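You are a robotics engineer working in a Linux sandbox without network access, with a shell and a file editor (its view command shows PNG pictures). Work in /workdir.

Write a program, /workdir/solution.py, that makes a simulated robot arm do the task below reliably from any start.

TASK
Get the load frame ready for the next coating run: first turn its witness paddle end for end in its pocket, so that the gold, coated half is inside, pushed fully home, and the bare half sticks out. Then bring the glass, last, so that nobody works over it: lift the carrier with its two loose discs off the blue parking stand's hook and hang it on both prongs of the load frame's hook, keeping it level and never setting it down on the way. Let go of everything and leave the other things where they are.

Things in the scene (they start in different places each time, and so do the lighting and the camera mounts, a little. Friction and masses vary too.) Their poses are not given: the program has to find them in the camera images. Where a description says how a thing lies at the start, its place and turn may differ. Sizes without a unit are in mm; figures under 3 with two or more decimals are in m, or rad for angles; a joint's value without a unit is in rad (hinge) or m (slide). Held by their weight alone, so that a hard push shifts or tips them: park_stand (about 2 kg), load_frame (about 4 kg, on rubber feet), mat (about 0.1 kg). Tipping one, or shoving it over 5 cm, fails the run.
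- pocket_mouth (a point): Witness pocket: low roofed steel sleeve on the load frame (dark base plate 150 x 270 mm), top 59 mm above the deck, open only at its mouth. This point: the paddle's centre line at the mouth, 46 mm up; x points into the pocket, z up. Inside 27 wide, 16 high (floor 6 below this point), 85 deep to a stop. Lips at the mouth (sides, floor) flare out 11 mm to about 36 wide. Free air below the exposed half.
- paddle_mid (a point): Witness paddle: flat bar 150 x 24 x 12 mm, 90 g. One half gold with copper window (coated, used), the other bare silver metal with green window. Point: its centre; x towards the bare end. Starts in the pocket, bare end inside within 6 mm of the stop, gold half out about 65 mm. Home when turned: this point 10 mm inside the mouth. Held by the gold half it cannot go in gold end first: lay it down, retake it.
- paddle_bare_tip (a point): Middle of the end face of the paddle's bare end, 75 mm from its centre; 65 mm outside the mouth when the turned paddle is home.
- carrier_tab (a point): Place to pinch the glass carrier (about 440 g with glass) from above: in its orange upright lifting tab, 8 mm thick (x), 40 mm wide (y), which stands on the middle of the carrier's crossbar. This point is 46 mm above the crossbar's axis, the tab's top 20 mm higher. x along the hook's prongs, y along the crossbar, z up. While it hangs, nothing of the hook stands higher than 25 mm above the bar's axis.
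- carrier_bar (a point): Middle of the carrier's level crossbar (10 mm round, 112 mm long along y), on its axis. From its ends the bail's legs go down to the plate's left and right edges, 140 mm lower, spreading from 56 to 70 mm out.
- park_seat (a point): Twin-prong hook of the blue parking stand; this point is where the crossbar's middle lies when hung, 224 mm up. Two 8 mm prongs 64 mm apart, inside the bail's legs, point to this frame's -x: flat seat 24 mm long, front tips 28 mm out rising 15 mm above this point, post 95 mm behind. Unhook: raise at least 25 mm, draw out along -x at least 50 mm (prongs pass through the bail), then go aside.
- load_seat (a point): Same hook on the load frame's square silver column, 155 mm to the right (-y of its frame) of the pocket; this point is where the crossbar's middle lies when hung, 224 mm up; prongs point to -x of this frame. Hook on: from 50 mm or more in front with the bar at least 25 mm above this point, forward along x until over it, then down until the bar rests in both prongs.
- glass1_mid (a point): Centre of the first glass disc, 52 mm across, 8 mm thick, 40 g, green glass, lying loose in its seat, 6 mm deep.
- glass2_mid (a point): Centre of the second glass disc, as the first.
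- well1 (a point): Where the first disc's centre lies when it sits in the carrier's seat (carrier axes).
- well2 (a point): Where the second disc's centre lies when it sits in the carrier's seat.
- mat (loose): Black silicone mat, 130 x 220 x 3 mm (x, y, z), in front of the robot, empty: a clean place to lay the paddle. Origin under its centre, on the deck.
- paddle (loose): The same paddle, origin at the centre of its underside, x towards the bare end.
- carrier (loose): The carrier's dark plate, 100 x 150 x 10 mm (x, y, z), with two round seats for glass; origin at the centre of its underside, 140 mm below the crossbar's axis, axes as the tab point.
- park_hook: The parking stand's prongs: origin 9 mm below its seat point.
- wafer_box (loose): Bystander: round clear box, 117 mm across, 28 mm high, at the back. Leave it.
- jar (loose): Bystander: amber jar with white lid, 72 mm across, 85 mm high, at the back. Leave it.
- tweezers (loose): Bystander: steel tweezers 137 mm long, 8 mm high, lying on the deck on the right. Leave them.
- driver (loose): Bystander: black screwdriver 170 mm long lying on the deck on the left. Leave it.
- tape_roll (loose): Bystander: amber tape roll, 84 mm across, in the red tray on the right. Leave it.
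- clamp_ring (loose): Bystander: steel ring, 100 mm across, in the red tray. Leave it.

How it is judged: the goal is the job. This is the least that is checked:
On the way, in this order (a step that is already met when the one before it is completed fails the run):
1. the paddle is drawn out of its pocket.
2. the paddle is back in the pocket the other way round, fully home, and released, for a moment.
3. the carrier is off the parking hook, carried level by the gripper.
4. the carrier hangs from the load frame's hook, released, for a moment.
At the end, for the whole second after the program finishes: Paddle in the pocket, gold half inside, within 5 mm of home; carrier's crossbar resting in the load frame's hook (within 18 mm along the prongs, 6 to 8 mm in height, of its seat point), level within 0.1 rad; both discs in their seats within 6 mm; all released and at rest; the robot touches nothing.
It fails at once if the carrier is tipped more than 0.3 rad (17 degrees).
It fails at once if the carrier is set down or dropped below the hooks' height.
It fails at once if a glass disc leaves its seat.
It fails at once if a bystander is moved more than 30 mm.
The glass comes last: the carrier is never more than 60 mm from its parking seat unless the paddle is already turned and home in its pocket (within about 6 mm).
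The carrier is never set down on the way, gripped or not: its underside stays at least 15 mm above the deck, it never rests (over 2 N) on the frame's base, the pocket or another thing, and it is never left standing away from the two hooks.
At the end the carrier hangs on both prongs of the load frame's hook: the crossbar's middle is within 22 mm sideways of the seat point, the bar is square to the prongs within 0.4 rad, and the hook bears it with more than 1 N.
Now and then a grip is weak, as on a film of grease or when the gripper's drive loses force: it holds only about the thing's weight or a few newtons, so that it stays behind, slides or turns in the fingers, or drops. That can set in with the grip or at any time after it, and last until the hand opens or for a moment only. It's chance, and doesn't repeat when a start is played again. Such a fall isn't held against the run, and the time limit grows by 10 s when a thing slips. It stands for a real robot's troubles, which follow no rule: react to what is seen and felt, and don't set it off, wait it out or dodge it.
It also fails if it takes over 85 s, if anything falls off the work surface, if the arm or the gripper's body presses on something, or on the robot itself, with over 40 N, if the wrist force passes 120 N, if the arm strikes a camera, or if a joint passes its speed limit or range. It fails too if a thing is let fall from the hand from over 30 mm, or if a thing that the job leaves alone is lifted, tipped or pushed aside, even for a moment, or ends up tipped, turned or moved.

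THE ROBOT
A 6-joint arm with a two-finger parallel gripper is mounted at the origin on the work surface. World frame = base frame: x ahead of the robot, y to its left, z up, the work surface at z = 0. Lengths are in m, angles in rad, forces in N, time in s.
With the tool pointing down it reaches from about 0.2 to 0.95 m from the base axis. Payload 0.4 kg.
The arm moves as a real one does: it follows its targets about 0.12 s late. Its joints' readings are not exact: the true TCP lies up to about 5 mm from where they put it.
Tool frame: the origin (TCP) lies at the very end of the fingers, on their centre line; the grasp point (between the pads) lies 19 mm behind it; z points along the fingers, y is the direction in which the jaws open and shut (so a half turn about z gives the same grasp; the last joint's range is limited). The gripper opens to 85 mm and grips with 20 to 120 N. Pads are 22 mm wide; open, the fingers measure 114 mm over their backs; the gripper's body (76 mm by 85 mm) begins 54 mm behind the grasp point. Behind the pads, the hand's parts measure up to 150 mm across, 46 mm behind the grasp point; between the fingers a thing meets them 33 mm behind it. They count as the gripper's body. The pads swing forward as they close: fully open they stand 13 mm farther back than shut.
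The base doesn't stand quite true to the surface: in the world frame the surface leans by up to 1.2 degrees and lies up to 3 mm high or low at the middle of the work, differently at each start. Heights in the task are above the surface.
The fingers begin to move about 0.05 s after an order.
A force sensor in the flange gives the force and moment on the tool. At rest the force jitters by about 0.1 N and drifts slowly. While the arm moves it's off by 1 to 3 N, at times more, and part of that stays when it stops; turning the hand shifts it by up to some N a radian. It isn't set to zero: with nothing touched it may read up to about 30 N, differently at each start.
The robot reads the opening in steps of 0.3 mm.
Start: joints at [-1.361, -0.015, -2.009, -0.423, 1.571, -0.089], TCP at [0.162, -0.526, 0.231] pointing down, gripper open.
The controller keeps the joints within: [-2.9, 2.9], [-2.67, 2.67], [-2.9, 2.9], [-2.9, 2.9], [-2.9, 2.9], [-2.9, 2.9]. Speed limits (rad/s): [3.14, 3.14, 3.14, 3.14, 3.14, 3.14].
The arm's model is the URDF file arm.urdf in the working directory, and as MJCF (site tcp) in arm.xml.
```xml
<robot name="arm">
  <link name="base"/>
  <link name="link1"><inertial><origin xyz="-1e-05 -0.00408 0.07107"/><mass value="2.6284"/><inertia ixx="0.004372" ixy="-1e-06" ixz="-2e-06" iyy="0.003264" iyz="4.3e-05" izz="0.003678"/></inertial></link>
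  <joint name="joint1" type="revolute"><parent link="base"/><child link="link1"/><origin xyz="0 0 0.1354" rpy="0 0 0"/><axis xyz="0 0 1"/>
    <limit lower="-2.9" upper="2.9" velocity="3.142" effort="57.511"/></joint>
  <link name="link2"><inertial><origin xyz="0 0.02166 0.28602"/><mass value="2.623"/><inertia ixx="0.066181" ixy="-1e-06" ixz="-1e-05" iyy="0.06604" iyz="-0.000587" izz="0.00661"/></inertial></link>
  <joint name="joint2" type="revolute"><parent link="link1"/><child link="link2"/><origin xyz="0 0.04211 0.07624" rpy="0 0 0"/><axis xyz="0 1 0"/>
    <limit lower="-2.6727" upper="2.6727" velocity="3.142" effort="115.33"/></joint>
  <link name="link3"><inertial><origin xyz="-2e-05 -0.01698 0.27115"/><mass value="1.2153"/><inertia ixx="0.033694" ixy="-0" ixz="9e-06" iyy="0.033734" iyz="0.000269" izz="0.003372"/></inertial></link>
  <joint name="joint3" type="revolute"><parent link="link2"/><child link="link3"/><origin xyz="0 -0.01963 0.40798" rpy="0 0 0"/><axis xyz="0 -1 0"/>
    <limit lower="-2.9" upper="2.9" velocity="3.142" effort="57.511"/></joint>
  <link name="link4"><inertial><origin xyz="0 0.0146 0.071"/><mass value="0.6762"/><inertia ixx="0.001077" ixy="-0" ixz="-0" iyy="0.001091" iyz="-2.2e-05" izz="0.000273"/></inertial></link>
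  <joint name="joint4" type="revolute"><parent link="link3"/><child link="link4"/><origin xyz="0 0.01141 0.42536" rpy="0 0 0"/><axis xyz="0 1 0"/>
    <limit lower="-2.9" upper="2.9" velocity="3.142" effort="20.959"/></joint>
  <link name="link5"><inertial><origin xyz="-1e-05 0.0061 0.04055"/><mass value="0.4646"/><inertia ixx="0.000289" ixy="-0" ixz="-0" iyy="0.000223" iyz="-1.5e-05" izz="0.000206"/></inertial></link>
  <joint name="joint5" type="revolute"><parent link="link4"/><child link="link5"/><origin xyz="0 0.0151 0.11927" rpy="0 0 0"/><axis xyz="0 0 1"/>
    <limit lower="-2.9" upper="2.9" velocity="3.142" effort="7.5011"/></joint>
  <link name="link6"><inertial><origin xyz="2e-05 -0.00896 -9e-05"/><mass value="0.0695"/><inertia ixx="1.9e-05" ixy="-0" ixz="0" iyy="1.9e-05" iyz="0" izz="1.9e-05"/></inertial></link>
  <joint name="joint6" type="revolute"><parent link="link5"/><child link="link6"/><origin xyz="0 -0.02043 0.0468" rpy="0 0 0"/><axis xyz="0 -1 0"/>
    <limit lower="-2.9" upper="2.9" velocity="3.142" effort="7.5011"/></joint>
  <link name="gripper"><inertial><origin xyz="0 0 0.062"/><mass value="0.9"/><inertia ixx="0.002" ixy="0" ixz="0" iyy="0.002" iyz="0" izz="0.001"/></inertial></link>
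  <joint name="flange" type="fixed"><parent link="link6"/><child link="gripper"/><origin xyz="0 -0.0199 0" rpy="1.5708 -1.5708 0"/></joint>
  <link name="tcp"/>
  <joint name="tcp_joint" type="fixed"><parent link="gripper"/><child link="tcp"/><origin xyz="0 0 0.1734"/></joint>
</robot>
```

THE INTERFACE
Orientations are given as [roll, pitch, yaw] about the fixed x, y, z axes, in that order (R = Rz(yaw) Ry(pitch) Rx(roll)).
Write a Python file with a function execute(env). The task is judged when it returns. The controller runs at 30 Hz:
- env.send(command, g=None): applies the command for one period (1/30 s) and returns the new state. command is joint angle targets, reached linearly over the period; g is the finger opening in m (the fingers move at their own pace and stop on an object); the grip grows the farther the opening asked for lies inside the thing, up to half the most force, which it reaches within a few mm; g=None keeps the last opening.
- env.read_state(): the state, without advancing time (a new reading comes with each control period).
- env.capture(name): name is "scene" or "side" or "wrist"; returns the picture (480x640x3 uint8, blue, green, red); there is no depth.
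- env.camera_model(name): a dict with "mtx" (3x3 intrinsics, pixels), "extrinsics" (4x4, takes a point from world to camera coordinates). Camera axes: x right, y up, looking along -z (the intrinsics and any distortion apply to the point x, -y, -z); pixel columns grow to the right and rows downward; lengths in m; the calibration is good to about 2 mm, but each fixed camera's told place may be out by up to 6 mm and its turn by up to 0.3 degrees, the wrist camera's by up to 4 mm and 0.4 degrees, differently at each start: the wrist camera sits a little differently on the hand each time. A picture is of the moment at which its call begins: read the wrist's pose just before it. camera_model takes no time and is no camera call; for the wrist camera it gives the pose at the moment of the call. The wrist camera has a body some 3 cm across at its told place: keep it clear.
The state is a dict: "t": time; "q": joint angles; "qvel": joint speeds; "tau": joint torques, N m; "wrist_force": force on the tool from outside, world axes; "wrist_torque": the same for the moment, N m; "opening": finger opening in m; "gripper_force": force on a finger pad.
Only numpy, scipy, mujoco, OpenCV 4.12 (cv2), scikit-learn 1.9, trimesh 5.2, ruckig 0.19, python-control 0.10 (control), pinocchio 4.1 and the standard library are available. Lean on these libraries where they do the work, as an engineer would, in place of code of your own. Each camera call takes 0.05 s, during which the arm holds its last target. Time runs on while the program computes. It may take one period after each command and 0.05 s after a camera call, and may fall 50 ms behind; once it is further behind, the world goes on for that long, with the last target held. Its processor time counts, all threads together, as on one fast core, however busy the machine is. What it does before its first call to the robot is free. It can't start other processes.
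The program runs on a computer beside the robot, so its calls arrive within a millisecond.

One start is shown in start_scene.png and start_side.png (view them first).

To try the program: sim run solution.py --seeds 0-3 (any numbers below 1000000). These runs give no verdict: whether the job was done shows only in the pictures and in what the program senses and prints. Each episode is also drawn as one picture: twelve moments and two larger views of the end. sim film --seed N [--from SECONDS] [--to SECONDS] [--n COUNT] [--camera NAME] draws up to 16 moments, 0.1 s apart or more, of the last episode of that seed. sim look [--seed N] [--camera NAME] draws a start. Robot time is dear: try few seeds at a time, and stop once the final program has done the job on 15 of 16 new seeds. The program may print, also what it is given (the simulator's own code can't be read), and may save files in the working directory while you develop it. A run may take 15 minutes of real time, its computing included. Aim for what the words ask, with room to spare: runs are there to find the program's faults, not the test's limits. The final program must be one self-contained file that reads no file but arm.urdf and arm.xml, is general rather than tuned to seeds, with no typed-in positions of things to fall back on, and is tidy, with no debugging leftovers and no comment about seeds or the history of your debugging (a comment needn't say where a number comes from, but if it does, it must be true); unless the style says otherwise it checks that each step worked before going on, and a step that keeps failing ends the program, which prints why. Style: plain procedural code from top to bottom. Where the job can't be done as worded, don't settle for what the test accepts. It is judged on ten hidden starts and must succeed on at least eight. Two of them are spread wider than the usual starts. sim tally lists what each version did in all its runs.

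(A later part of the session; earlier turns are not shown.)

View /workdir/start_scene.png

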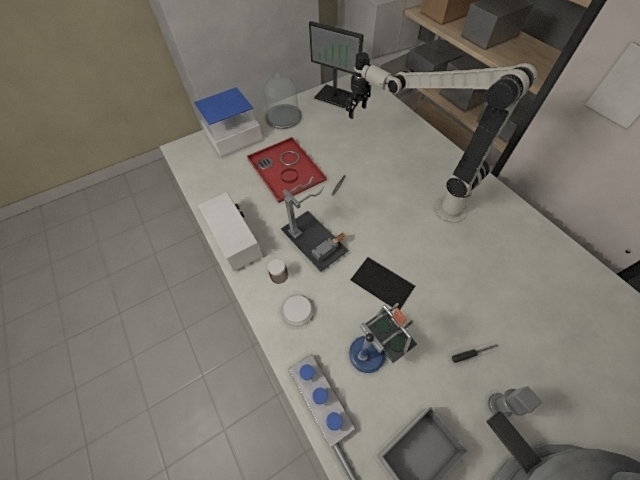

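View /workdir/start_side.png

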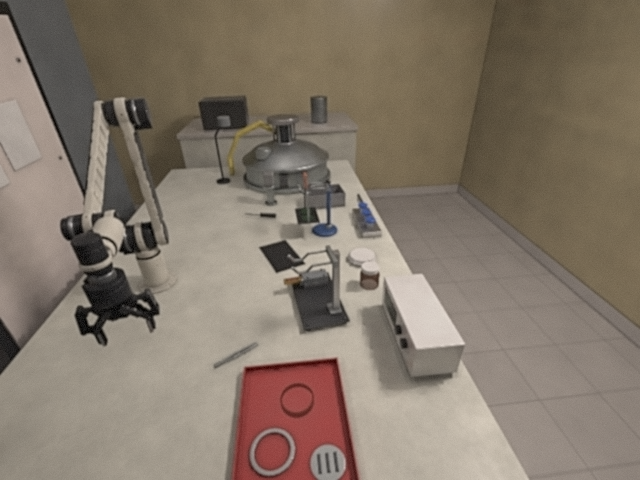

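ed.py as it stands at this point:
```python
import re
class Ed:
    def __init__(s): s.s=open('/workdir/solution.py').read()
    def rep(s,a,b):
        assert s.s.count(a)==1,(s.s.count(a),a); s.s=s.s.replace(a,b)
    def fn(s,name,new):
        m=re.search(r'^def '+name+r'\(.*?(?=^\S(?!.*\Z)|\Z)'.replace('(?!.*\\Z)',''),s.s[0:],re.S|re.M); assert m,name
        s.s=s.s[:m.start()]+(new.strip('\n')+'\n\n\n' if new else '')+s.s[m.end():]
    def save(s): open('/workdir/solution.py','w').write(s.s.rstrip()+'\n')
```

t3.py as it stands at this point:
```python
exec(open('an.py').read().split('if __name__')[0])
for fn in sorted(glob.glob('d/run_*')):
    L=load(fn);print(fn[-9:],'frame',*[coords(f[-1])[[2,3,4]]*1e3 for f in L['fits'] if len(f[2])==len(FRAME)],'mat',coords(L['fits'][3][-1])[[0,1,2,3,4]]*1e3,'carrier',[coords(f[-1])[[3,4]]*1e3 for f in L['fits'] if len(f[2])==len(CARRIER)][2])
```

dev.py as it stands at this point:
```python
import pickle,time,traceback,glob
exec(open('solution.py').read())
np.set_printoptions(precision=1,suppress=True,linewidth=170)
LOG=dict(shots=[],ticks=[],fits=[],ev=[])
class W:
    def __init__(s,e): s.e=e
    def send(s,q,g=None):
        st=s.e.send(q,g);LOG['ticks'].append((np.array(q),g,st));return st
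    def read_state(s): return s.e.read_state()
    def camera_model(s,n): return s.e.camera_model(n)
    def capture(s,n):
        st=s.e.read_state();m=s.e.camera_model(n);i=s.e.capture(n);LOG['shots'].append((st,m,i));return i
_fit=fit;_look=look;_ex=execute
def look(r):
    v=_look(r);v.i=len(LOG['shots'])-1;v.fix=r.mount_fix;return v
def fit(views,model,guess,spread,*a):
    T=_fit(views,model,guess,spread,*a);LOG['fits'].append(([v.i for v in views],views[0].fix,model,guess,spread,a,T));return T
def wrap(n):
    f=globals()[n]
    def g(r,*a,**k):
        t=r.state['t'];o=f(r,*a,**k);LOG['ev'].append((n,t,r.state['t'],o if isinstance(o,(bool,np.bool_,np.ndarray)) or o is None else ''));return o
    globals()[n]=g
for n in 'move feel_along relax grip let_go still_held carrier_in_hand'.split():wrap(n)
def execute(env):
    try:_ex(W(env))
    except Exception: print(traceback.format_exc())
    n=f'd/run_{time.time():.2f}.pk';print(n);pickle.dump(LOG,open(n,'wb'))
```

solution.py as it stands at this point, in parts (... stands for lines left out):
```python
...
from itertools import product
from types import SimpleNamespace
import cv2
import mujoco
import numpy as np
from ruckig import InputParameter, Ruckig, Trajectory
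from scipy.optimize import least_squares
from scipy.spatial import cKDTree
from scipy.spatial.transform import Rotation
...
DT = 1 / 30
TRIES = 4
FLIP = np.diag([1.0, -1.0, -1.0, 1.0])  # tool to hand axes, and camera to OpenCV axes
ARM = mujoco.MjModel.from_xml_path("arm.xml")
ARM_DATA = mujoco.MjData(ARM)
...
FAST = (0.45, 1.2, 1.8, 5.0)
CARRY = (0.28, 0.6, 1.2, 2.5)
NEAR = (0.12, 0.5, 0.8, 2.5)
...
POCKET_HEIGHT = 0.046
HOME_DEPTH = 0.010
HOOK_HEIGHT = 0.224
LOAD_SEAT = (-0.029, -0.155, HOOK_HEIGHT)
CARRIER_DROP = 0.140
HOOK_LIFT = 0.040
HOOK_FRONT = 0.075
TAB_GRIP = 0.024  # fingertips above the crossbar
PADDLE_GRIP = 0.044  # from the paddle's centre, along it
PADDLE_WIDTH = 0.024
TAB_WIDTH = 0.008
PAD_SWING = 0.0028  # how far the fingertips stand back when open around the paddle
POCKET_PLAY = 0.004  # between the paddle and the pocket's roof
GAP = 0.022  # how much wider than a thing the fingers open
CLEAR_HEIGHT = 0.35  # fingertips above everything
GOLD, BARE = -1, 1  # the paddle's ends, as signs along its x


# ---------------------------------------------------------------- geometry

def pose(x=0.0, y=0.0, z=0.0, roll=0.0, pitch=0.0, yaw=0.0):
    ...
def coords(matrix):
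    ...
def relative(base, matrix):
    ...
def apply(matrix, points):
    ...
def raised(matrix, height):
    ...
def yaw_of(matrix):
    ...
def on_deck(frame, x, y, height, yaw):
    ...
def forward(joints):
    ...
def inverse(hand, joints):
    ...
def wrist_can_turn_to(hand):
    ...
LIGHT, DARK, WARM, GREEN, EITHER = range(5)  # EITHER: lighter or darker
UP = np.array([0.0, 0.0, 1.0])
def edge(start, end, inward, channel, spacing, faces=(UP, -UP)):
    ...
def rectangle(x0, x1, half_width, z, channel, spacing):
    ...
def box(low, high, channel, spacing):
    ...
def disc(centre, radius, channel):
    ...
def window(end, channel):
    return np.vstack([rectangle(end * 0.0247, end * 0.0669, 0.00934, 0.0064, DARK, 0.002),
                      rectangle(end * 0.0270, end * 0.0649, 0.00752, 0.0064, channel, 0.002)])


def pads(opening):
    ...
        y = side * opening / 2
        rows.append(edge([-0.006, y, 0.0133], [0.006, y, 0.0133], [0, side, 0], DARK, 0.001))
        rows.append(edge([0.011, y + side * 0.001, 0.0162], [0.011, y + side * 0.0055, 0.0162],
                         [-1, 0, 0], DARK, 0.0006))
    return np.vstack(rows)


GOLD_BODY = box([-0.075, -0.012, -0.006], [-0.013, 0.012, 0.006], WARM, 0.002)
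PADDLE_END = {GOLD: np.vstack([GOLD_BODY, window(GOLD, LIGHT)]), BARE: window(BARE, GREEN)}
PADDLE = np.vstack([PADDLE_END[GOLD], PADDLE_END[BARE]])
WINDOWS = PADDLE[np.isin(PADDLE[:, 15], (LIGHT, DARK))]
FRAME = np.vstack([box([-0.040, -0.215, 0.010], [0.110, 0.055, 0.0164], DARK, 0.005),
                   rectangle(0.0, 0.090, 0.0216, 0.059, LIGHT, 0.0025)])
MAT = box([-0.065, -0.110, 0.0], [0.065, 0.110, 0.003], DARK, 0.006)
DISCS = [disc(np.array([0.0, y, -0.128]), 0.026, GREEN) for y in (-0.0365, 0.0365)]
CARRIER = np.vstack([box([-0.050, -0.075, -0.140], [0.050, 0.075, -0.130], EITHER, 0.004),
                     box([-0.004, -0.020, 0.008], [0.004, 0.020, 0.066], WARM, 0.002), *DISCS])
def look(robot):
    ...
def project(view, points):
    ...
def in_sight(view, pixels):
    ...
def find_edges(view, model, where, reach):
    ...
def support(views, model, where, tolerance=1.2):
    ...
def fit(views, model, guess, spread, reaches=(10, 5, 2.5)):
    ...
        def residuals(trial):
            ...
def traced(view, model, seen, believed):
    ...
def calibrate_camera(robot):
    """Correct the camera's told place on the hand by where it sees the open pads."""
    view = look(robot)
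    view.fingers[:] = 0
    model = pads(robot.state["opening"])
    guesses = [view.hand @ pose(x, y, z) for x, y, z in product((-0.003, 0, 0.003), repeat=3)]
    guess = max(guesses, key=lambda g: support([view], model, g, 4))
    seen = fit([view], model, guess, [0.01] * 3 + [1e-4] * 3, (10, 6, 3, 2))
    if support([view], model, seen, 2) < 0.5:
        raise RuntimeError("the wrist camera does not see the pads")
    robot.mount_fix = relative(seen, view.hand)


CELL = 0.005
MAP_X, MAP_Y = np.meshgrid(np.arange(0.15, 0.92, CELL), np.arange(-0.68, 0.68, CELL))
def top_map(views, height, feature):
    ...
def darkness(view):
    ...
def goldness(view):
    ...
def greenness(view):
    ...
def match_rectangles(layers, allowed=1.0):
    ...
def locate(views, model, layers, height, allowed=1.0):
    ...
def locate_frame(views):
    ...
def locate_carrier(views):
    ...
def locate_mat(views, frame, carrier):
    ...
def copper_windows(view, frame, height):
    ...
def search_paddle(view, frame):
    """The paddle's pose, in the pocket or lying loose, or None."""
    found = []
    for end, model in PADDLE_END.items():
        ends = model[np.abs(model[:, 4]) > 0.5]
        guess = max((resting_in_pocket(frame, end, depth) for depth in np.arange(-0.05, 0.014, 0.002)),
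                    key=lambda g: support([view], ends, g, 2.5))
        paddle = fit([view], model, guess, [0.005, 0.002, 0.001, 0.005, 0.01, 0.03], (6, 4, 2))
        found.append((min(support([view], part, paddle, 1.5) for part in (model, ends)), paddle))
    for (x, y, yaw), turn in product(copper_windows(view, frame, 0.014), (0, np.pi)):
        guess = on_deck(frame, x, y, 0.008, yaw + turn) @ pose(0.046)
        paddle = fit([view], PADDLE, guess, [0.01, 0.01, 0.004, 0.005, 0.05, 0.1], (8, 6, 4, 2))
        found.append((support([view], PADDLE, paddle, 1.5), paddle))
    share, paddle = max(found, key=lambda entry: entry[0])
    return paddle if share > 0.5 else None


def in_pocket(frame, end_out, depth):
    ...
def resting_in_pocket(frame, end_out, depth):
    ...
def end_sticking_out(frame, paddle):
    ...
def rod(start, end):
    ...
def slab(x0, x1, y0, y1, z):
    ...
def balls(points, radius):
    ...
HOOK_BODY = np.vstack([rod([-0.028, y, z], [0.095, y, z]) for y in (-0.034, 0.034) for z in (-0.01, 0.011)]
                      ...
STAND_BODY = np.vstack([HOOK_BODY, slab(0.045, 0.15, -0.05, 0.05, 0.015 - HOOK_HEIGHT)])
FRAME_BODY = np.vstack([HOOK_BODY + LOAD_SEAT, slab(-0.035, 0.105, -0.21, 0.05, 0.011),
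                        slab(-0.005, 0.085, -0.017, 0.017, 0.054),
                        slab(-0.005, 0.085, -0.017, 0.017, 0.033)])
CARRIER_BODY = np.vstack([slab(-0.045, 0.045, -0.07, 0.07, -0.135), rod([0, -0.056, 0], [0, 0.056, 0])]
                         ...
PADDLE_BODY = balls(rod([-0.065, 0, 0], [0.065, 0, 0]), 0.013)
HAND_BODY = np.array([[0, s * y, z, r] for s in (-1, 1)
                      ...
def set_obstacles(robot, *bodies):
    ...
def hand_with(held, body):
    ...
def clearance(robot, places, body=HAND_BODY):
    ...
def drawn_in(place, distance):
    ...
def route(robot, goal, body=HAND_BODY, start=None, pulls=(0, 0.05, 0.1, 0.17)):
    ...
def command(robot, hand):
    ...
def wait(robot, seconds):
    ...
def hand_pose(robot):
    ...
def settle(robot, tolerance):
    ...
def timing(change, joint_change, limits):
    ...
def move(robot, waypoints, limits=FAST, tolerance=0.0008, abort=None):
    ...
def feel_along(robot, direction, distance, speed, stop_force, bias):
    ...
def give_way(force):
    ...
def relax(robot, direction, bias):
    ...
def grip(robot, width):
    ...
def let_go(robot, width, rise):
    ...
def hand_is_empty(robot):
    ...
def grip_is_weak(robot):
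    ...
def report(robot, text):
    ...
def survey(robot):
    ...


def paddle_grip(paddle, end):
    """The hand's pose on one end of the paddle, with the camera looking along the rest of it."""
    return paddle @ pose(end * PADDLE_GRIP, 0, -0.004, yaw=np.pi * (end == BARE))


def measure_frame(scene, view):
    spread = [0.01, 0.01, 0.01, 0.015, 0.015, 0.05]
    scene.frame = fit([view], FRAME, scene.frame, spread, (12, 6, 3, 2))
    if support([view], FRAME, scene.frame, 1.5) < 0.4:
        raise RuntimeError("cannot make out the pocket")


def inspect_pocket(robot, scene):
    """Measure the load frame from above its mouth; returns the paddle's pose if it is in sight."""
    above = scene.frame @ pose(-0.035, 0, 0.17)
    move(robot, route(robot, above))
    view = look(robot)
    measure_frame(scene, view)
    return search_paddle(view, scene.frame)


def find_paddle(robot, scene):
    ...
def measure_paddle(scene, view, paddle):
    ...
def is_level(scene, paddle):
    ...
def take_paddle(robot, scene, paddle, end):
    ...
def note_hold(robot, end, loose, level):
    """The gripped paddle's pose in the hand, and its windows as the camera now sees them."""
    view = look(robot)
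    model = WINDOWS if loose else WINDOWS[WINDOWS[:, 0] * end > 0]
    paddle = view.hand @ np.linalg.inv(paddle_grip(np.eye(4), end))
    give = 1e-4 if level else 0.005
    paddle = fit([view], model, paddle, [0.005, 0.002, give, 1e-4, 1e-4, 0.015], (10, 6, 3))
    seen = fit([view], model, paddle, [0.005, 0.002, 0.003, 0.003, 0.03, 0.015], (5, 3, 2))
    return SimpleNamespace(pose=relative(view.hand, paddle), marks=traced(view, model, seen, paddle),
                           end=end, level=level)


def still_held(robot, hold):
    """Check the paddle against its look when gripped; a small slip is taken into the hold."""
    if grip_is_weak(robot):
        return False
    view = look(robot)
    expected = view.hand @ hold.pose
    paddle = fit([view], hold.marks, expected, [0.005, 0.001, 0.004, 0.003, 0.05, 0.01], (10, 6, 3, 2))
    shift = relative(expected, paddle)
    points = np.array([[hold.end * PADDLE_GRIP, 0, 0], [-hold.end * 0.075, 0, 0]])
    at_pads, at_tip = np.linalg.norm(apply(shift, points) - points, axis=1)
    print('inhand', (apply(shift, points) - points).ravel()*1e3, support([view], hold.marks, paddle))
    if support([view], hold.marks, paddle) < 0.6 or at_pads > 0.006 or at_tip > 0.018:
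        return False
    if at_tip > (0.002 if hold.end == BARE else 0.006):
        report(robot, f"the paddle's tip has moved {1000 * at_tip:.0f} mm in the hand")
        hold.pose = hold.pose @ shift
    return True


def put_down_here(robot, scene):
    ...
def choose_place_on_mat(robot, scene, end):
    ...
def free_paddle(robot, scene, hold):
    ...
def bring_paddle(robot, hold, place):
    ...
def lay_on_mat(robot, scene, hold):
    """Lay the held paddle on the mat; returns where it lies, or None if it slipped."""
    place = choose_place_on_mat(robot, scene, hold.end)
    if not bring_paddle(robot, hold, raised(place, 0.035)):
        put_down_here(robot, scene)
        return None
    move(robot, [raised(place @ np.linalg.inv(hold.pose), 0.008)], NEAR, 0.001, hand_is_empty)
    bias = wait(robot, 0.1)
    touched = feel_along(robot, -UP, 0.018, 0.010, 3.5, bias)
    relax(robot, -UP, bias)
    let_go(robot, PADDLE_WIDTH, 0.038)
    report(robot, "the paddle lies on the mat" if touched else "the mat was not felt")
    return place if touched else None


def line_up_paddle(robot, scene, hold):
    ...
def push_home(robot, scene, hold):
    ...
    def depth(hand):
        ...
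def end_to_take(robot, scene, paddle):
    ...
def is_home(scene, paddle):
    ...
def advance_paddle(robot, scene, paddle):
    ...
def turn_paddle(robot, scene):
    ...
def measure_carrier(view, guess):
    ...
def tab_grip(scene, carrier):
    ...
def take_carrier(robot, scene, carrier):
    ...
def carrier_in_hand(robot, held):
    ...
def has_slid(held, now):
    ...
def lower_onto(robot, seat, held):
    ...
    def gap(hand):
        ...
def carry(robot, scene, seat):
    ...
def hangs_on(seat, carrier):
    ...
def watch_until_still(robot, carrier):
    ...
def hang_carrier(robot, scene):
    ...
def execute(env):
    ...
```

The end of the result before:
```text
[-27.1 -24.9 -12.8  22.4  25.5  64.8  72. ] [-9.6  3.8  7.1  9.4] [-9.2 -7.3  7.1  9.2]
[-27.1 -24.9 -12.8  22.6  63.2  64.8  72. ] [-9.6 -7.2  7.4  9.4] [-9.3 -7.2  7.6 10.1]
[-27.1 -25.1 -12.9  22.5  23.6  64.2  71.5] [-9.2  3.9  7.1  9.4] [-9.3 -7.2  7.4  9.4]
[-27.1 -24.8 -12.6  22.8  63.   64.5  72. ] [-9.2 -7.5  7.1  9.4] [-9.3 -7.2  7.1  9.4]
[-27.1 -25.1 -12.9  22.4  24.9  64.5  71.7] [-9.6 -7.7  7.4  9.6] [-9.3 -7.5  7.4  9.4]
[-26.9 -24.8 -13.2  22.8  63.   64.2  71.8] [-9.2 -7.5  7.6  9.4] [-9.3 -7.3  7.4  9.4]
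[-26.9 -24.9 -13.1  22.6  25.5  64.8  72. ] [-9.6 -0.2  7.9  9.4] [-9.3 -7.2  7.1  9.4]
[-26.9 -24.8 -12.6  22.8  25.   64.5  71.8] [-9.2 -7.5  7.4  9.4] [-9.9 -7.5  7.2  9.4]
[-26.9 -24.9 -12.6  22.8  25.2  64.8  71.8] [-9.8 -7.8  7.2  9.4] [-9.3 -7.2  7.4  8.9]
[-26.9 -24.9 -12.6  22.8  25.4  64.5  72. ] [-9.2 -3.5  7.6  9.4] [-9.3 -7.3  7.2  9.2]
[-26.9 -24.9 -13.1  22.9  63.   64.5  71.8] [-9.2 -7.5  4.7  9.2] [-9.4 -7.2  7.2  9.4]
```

```bash
cd /workdir; python - <<'E'
from ed import Ed
e=Ed()
e.rep("end * 0.0247, end * 0.0669, 0.00934","end * 0.0240, end * 0.0660, 0.00935")
e.rep("end * 0.0270, end * 0.0649, 0.00752","end * 0.0261, end * 0.0640, 0.0074")
e.rep("box([-0.075, -0.012, -0.006], [-0.013, 0.012, 0.006]","box([-0.0743, -0.012, -0.006], [-0.012, 0.012, 0.006]")
e.rep("@ pose(0.046)","@ pose(0.045)")
e.fn('measure_frame','''
def measure_frame(scene, view, tilt):
    """Refine the load frame's pose from one picture; `tilt` is how far its lean may change."""
    scene.frame = fit([view], FRAME, scene.frame, [0.01, 0.01, 0.01, tilt, tilt, 0.05], (10, 6, 3, 2))
    if support([view], FRAME, scene.frame, 1.5) < 0.4:
        raise RuntimeError("cannot make out the pocket")
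''')
e.rep('''    view = look(robot)
    measure_frame(scene, view)''','''    view = look(robot)
    measure_frame(scene, view, 0.02)''')
e.rep('''        measure_frame(scene, view)''','''        measure_frame(scene, view, 0.002)''')
e.rep("scene.frame @ pose(-0.035, 0, 0.17)","scene.frame @ pose(0.005, 0, 0.20)")
e.rep("hold.pose), 0.008)], NEAR, 0.001","hold.pose), 0.010)], NEAR, 0.0015")
e.rep("-UP, 0.018, 0.010, 3.5, bias)\n    relax(robot, -UP, bias)\n","-UP, 0.024, 0.010, 3.5, bias)\n    place[2, 3] = (hand_pose(robot) @ hold.pose)[2, 3]\n    relax(robot, -UP, bias)\n")
e.rep('''    if at_tip > (0.002 if hold.end == BARE else 0.006):
        report(robot, f"the paddle's tip has moved {1000 * at_tip:.0f} mm in the hand")
        hold.pose = hold.pose @ shift
''','''    if at_tip > 0.0025:
        report(robot, f"the paddle's tip has moved {1000 * at_tip:.0f} mm in the hand")
        hold.pose = hold.pose @ shift
    if not hold.whole:
        seen = fit([view], WINDOWS, paddle, IN_HAND_SPREAD, (6, 3, 2))
        hold.marks, hold.whole = traced(view, WINDOWS, seen, view.hand @ hold.pose), True
''')
e.rep("end=end, level=level)","whole=loose, end=end, level=level)")
e.rep("paddle, [0.005, 0.002, 0.003, 0.003, 0.03, 0.015], (5, 3, 2))","paddle, IN_HAND_SPREAD, (6, 3, 2))")
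e.rep("expected, [0.005, 0.001, 0.004, 0.003, 0.05, 0.01], (10","expected, IN_HAND_SPREAD, (10")
e.rep("GAP = 0.022 ","IN_HAND_SPREAD = (0.005, 0.001, 0.004, 0.003, 0.04, 0.01)\nGAP = 0.022 ")
e.save()
E
mkdir -p d/old; mv d/run_* d/old/; sim run dev.py --seeds 6,11-15 | grep -v drawn; cat >> t3.py <<'E'
import matplotlib.pyplot as plt
fs=sorted(glob.glob('d/run_*'))[-8:];f,ax=plt.subplots(len(fs),2,figsize=(18,2.3*len(fs)))
for n,fn in enumerate(fs):
    L=load(fn);T=L['ticks'];t=np.array([s['t'] for q,g,s in T]);F=np.array([s['wrist_force'] for q,g,s in T])
    ev=[e for e in L['ev'] if e[0]=='feel_along']
    for a,(t0,t1) in zip(ax[n],((ev[-5][1]-.3,ev[-3][2]+1.3),(ev[-1][1]-9,ev[-1][2]+1))):
        k=(t>t0)&(t<t1);a.plot(t[k],F[k]-F[k][:4].mean(0));a.grid();a.set_ylabel(fn[-9:])
plt.tight_layout();plt.savefig('d/pl.png')
E
python t3.py
```

View /workdir/d/pl.png

```text
seed 6: ran (49.63 s, 0.57 s of it while the program computed)
  peaks (forces smoothed over 0.04 s; joint_speed as a share of its limit): {'wrist_N': 16.59, 'joint_speed': 0.62}
  printed:
      4.5 s  found the load frame, the carrier and the mat
    depth 8.291024509194056
    inhand [ 0.3 -0.1 -0.1  0.2  0.1 -5.6] 1.0
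     12.0 s  the paddle's tip has moved 6 mm in the hand
    inhand [ 0.   0.1 -0.   0.  -0.1 -0.1] 0.7709923664122137
     17.8 s  the paddle lies on the mat
    depth -231.989788542246
    touch 0.5315135867212227
    inhand [-0.   0.   0.  -0.   0.1 -0. ] 1.0
    inhand [ 0.2  0.1 -0.2  0.2  0.  -0.5] 0.8108108108108109
    depth 9.527398570707724
     34.5 s  the paddle is turned and home
    swing [-0.   0.3  0.2  0.1  0. ]
    hang [ 0.6 -0.3 -1.1 -4.7 -5.8  1. ]
     48.3 s  the carrier hangs on the load frame
    d/run_1799218485.54.pk
seed 11: ran (50.45 s, 0.55 s of it while the program computed)
  peaks (forces smoothed over 0.04 s; joint_speed as a share of its limit): {'wrist_N': 15.35, 'joint_speed': 0.62}
  printed:
      4.5 s  found the load frame, the carrier and the mat
    depth 8.35196305182928
    inhand [-0.  -0.   0.  -0.   0.1 -0.9] 0.9325842696629213
    inhand [-0.   0.  -0.1 -0.  -0.  -0.3] 1.0
     18.3 s  the paddle lies on the mat
    depth -60.57421445065647
    touch 0.4868417048944722
    inhand [-0.   0.1  0.1 -0.   0.  -0.2] 1.0
    inhand [-0.   0.2  0.  -0.   0.1  0.1] 0.9421487603305785
    depth 9.801321097615167
     35.0 s  the paddle is turned and home
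    swing [-0.2  0.2  0.3  0.2 -0.   0. ]
    hang [  1.1  -0.   -2.    5.6 -10.8  -2.2]
     49.1 s  the carrier hangs on the load frame
    d/run_1799218490.16.pk
seed 12: ran (49.39 s, 0.61 s of it while the program computed)
  peaks (forces smoothed over 0.04 s; joint_speed as a share of its limit): {'wrist_N': 19.98, 'joint_speed': 0.62}
  printed:
      4.5 s  found the load frame, the carrier and the mat
    depth 5.150172982156698
    inhand [ 0.  -0.   0.   0.   0.1 -0.4] 0.9512195121951219
    inhand [-0.2  0.1 -0.4 -0.2  0.1 -1.3] 0.8823529411764706
     18.3 s  the paddle lies on the mat
    depth -134.44658334722266
    touch 0.71562570956932
    inhand [-0.   0.   0.  -0.   0.  -0.3] 0.9900990099009901
    inhand [-0.1 -0.1  0.2 -0.1  0.2 -0.5] 0.9603960396039604
    depth 9.521573443484478
     35.0 s  the paddle is turned and home
    swing [0.2 0.5 0.2 0.  0. ]
    hang [ 0.1 -2.4 -3.2  4.  -0.6 -2.7]
     48.0 s  the carrier hangs on the load frame
    d/run_1799218477.94.pk
seed 13: ran (50.43 s, 0.54 s of it while the program computed)
  peaks (forces smoothed over 0.04 s; joint_speed as a share of its limit): {'wrist_N': 19.25, 'joint_speed': 0.64}
  printed:
      4.5 s  found the load frame, the carrier and the mat
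    depth 6.0775467257682125
    inhand [ 0.   0.   0.   0.   0.  -0.4] 0.989010989010989
    inhand [ 0.1  0.   0.1  0.1 -0.1  0.6] 0.9147286821705426
     17.8 s  the paddle lies on the mat
    depth -218.94308750087498
    touch 0.7995049511840164
    inhand [-0.   0.   0.  -0.   0.  -0.4] 1.0
    inhand [-0.2  0.1  0.2 -0.2  0.1  0.2] 0.9823008849557522
    depth 9.620986097018225
     34.4 s  the paddle is turned and home
    swing [ 0.2  0.6  0.3 -0.3 -0.2  0.2  0.2  0.1  0. ]
    hang [ 0.9 -1.  -2.4  6.6  0.4 -1.1]
     49.1 s  the carrier hangs on the load frame
    d/run_1799218481.95.pk
seed 14: ran (50.73 s, 0.79 s of it while the program computed)
  peaks (forces smoothed over 0.04 s; joint_speed as a share of its limit): {'wrist_N': 21.98, 'joint_speed': 0.61}
  printed:
      4.5 s  found the load frame, the carrier and the mat
    depth 9.075129206970622
    inhand [-0.  -0.   0.  -0.   0.1 -0.9] 0.989010989010989
    inhand [ 0.1  0.   0.1  0.1 -0.1  0.4] 0.9772727272727273
     18.6 s  the paddle lies on the mat
    depth -161.93341145828205
    touch 0.8709226696974608
    inhand [ 0.   0.  -0.   0.   0.  -0.4] 0.9907407407407407
    inhand [ 0.1  0.  -0.2  0.1 -0.1 -1.3] 0.9357798165137615
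    depth 9.57488470012613
     35.2 s  the paddle is turned and home
    swing [ 0.3  0.6  0.2 -0.7 -0.4  0.2  0.3 -0.  -0.3 -0.1  0.   0. ]
    hang [ 0.6 -1.3 -0.3 -4.2  2.7 -3.7]
     49.4 s  the carrier hangs on the load frame
    d/run_1799218600.58.pk
seed 15: ran (51.28 s, 0.83 s of it while the program computed)
  peaks (forces smoothed over 0.04 s; joint_speed as a share of its limit): {'wrist_N': 13.47, 'joint_speed': 0.64}
  printed:
      4.5 s  found the load frame, the carrier and the mat
    depth 6.704027700411064
    inhand [-0.2  0.  -0.1 -0.2  0.1 -1.1] 1.0
    inhand [-0.1  0.1 -0.2 -0.1 -0.  -0.7] 0.956140350877193
     18.4 s  the paddle lies on the mat
    depth 37.168472237324444
    touch 1.2407724584070365
    inhand [ 0.  -0.  -0.1  0.  -0.  -0.4] 1.0
    inhand [ 0.  -0.1 -0.1  0.   0.2 -0.6] 1.0
    depth 9.673287347998494
     35.6 s  the paddle is turned and home
    swing [-0.3  0.   0.  -0.   0. ]
    hang [ 0.1 -1.  -1.  -7.5 -3.9 -1.1]
     49.9 s  the carrier hangs on the load frame
    d/run_1799218610.26.pk
6 run
477.94.pk frame [ 2.8 -1.8 -1.1] [  2.4  -3.4 -12. ] [  2.8  -4.  -12.3] [  2.4  -3.5 -12.6] mat [497.3  15.   -2.5   0.3  -1.2] carrier [  1.1 -11.7]
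481.95.pk frame [2.4 2.6 1.2] [2.7 6.1 6.3] [2.8 6.3 6.5] [2.7 6.3 6.5] mat [448.4  28.7   0.2  -1.7  -0.3] carrier [14.4  5.7]
485.54.pk frame [2. 4. 3.] [ 3.5  6.3 17.3] [ 3.6  5.7 16.8] [ 3.6  6.3 21.9] mat [410.6 -18.9   2.1  -1.3  -1.7] carrier [ 1.5 16. ]
490.16.pk frame [-5.7 -4.2 -1.1] [ -5.3 -10.   -3.8] [ -5.4 -10.3  -4.5] [ -5.3 -10.   -3.5] mat [422.9 -52.2  -6.   -1.3  -1.9] carrier [ -5.8 -14. ]
600.58.pk frame [ 1.  -2.5 -1.9] [ 1.1 -4.3 -8.9] [ 1.4 -5.  -9.6] [ 1.2 -4.4 -9.4] mat [427.1 -22.1  -4.2  -0.6  -2.9] carrier [-5.2 -5.8]
610.26.pk frame [3.3 6.9 0.8] [ 3.8 19.6  5.3] [ 3.8 19.3  5. ] [ 3.8 19.4  6.3] mat [544.3 -11.4  -3.8   3.9   0.3] carrier [12.2  0. ]
```

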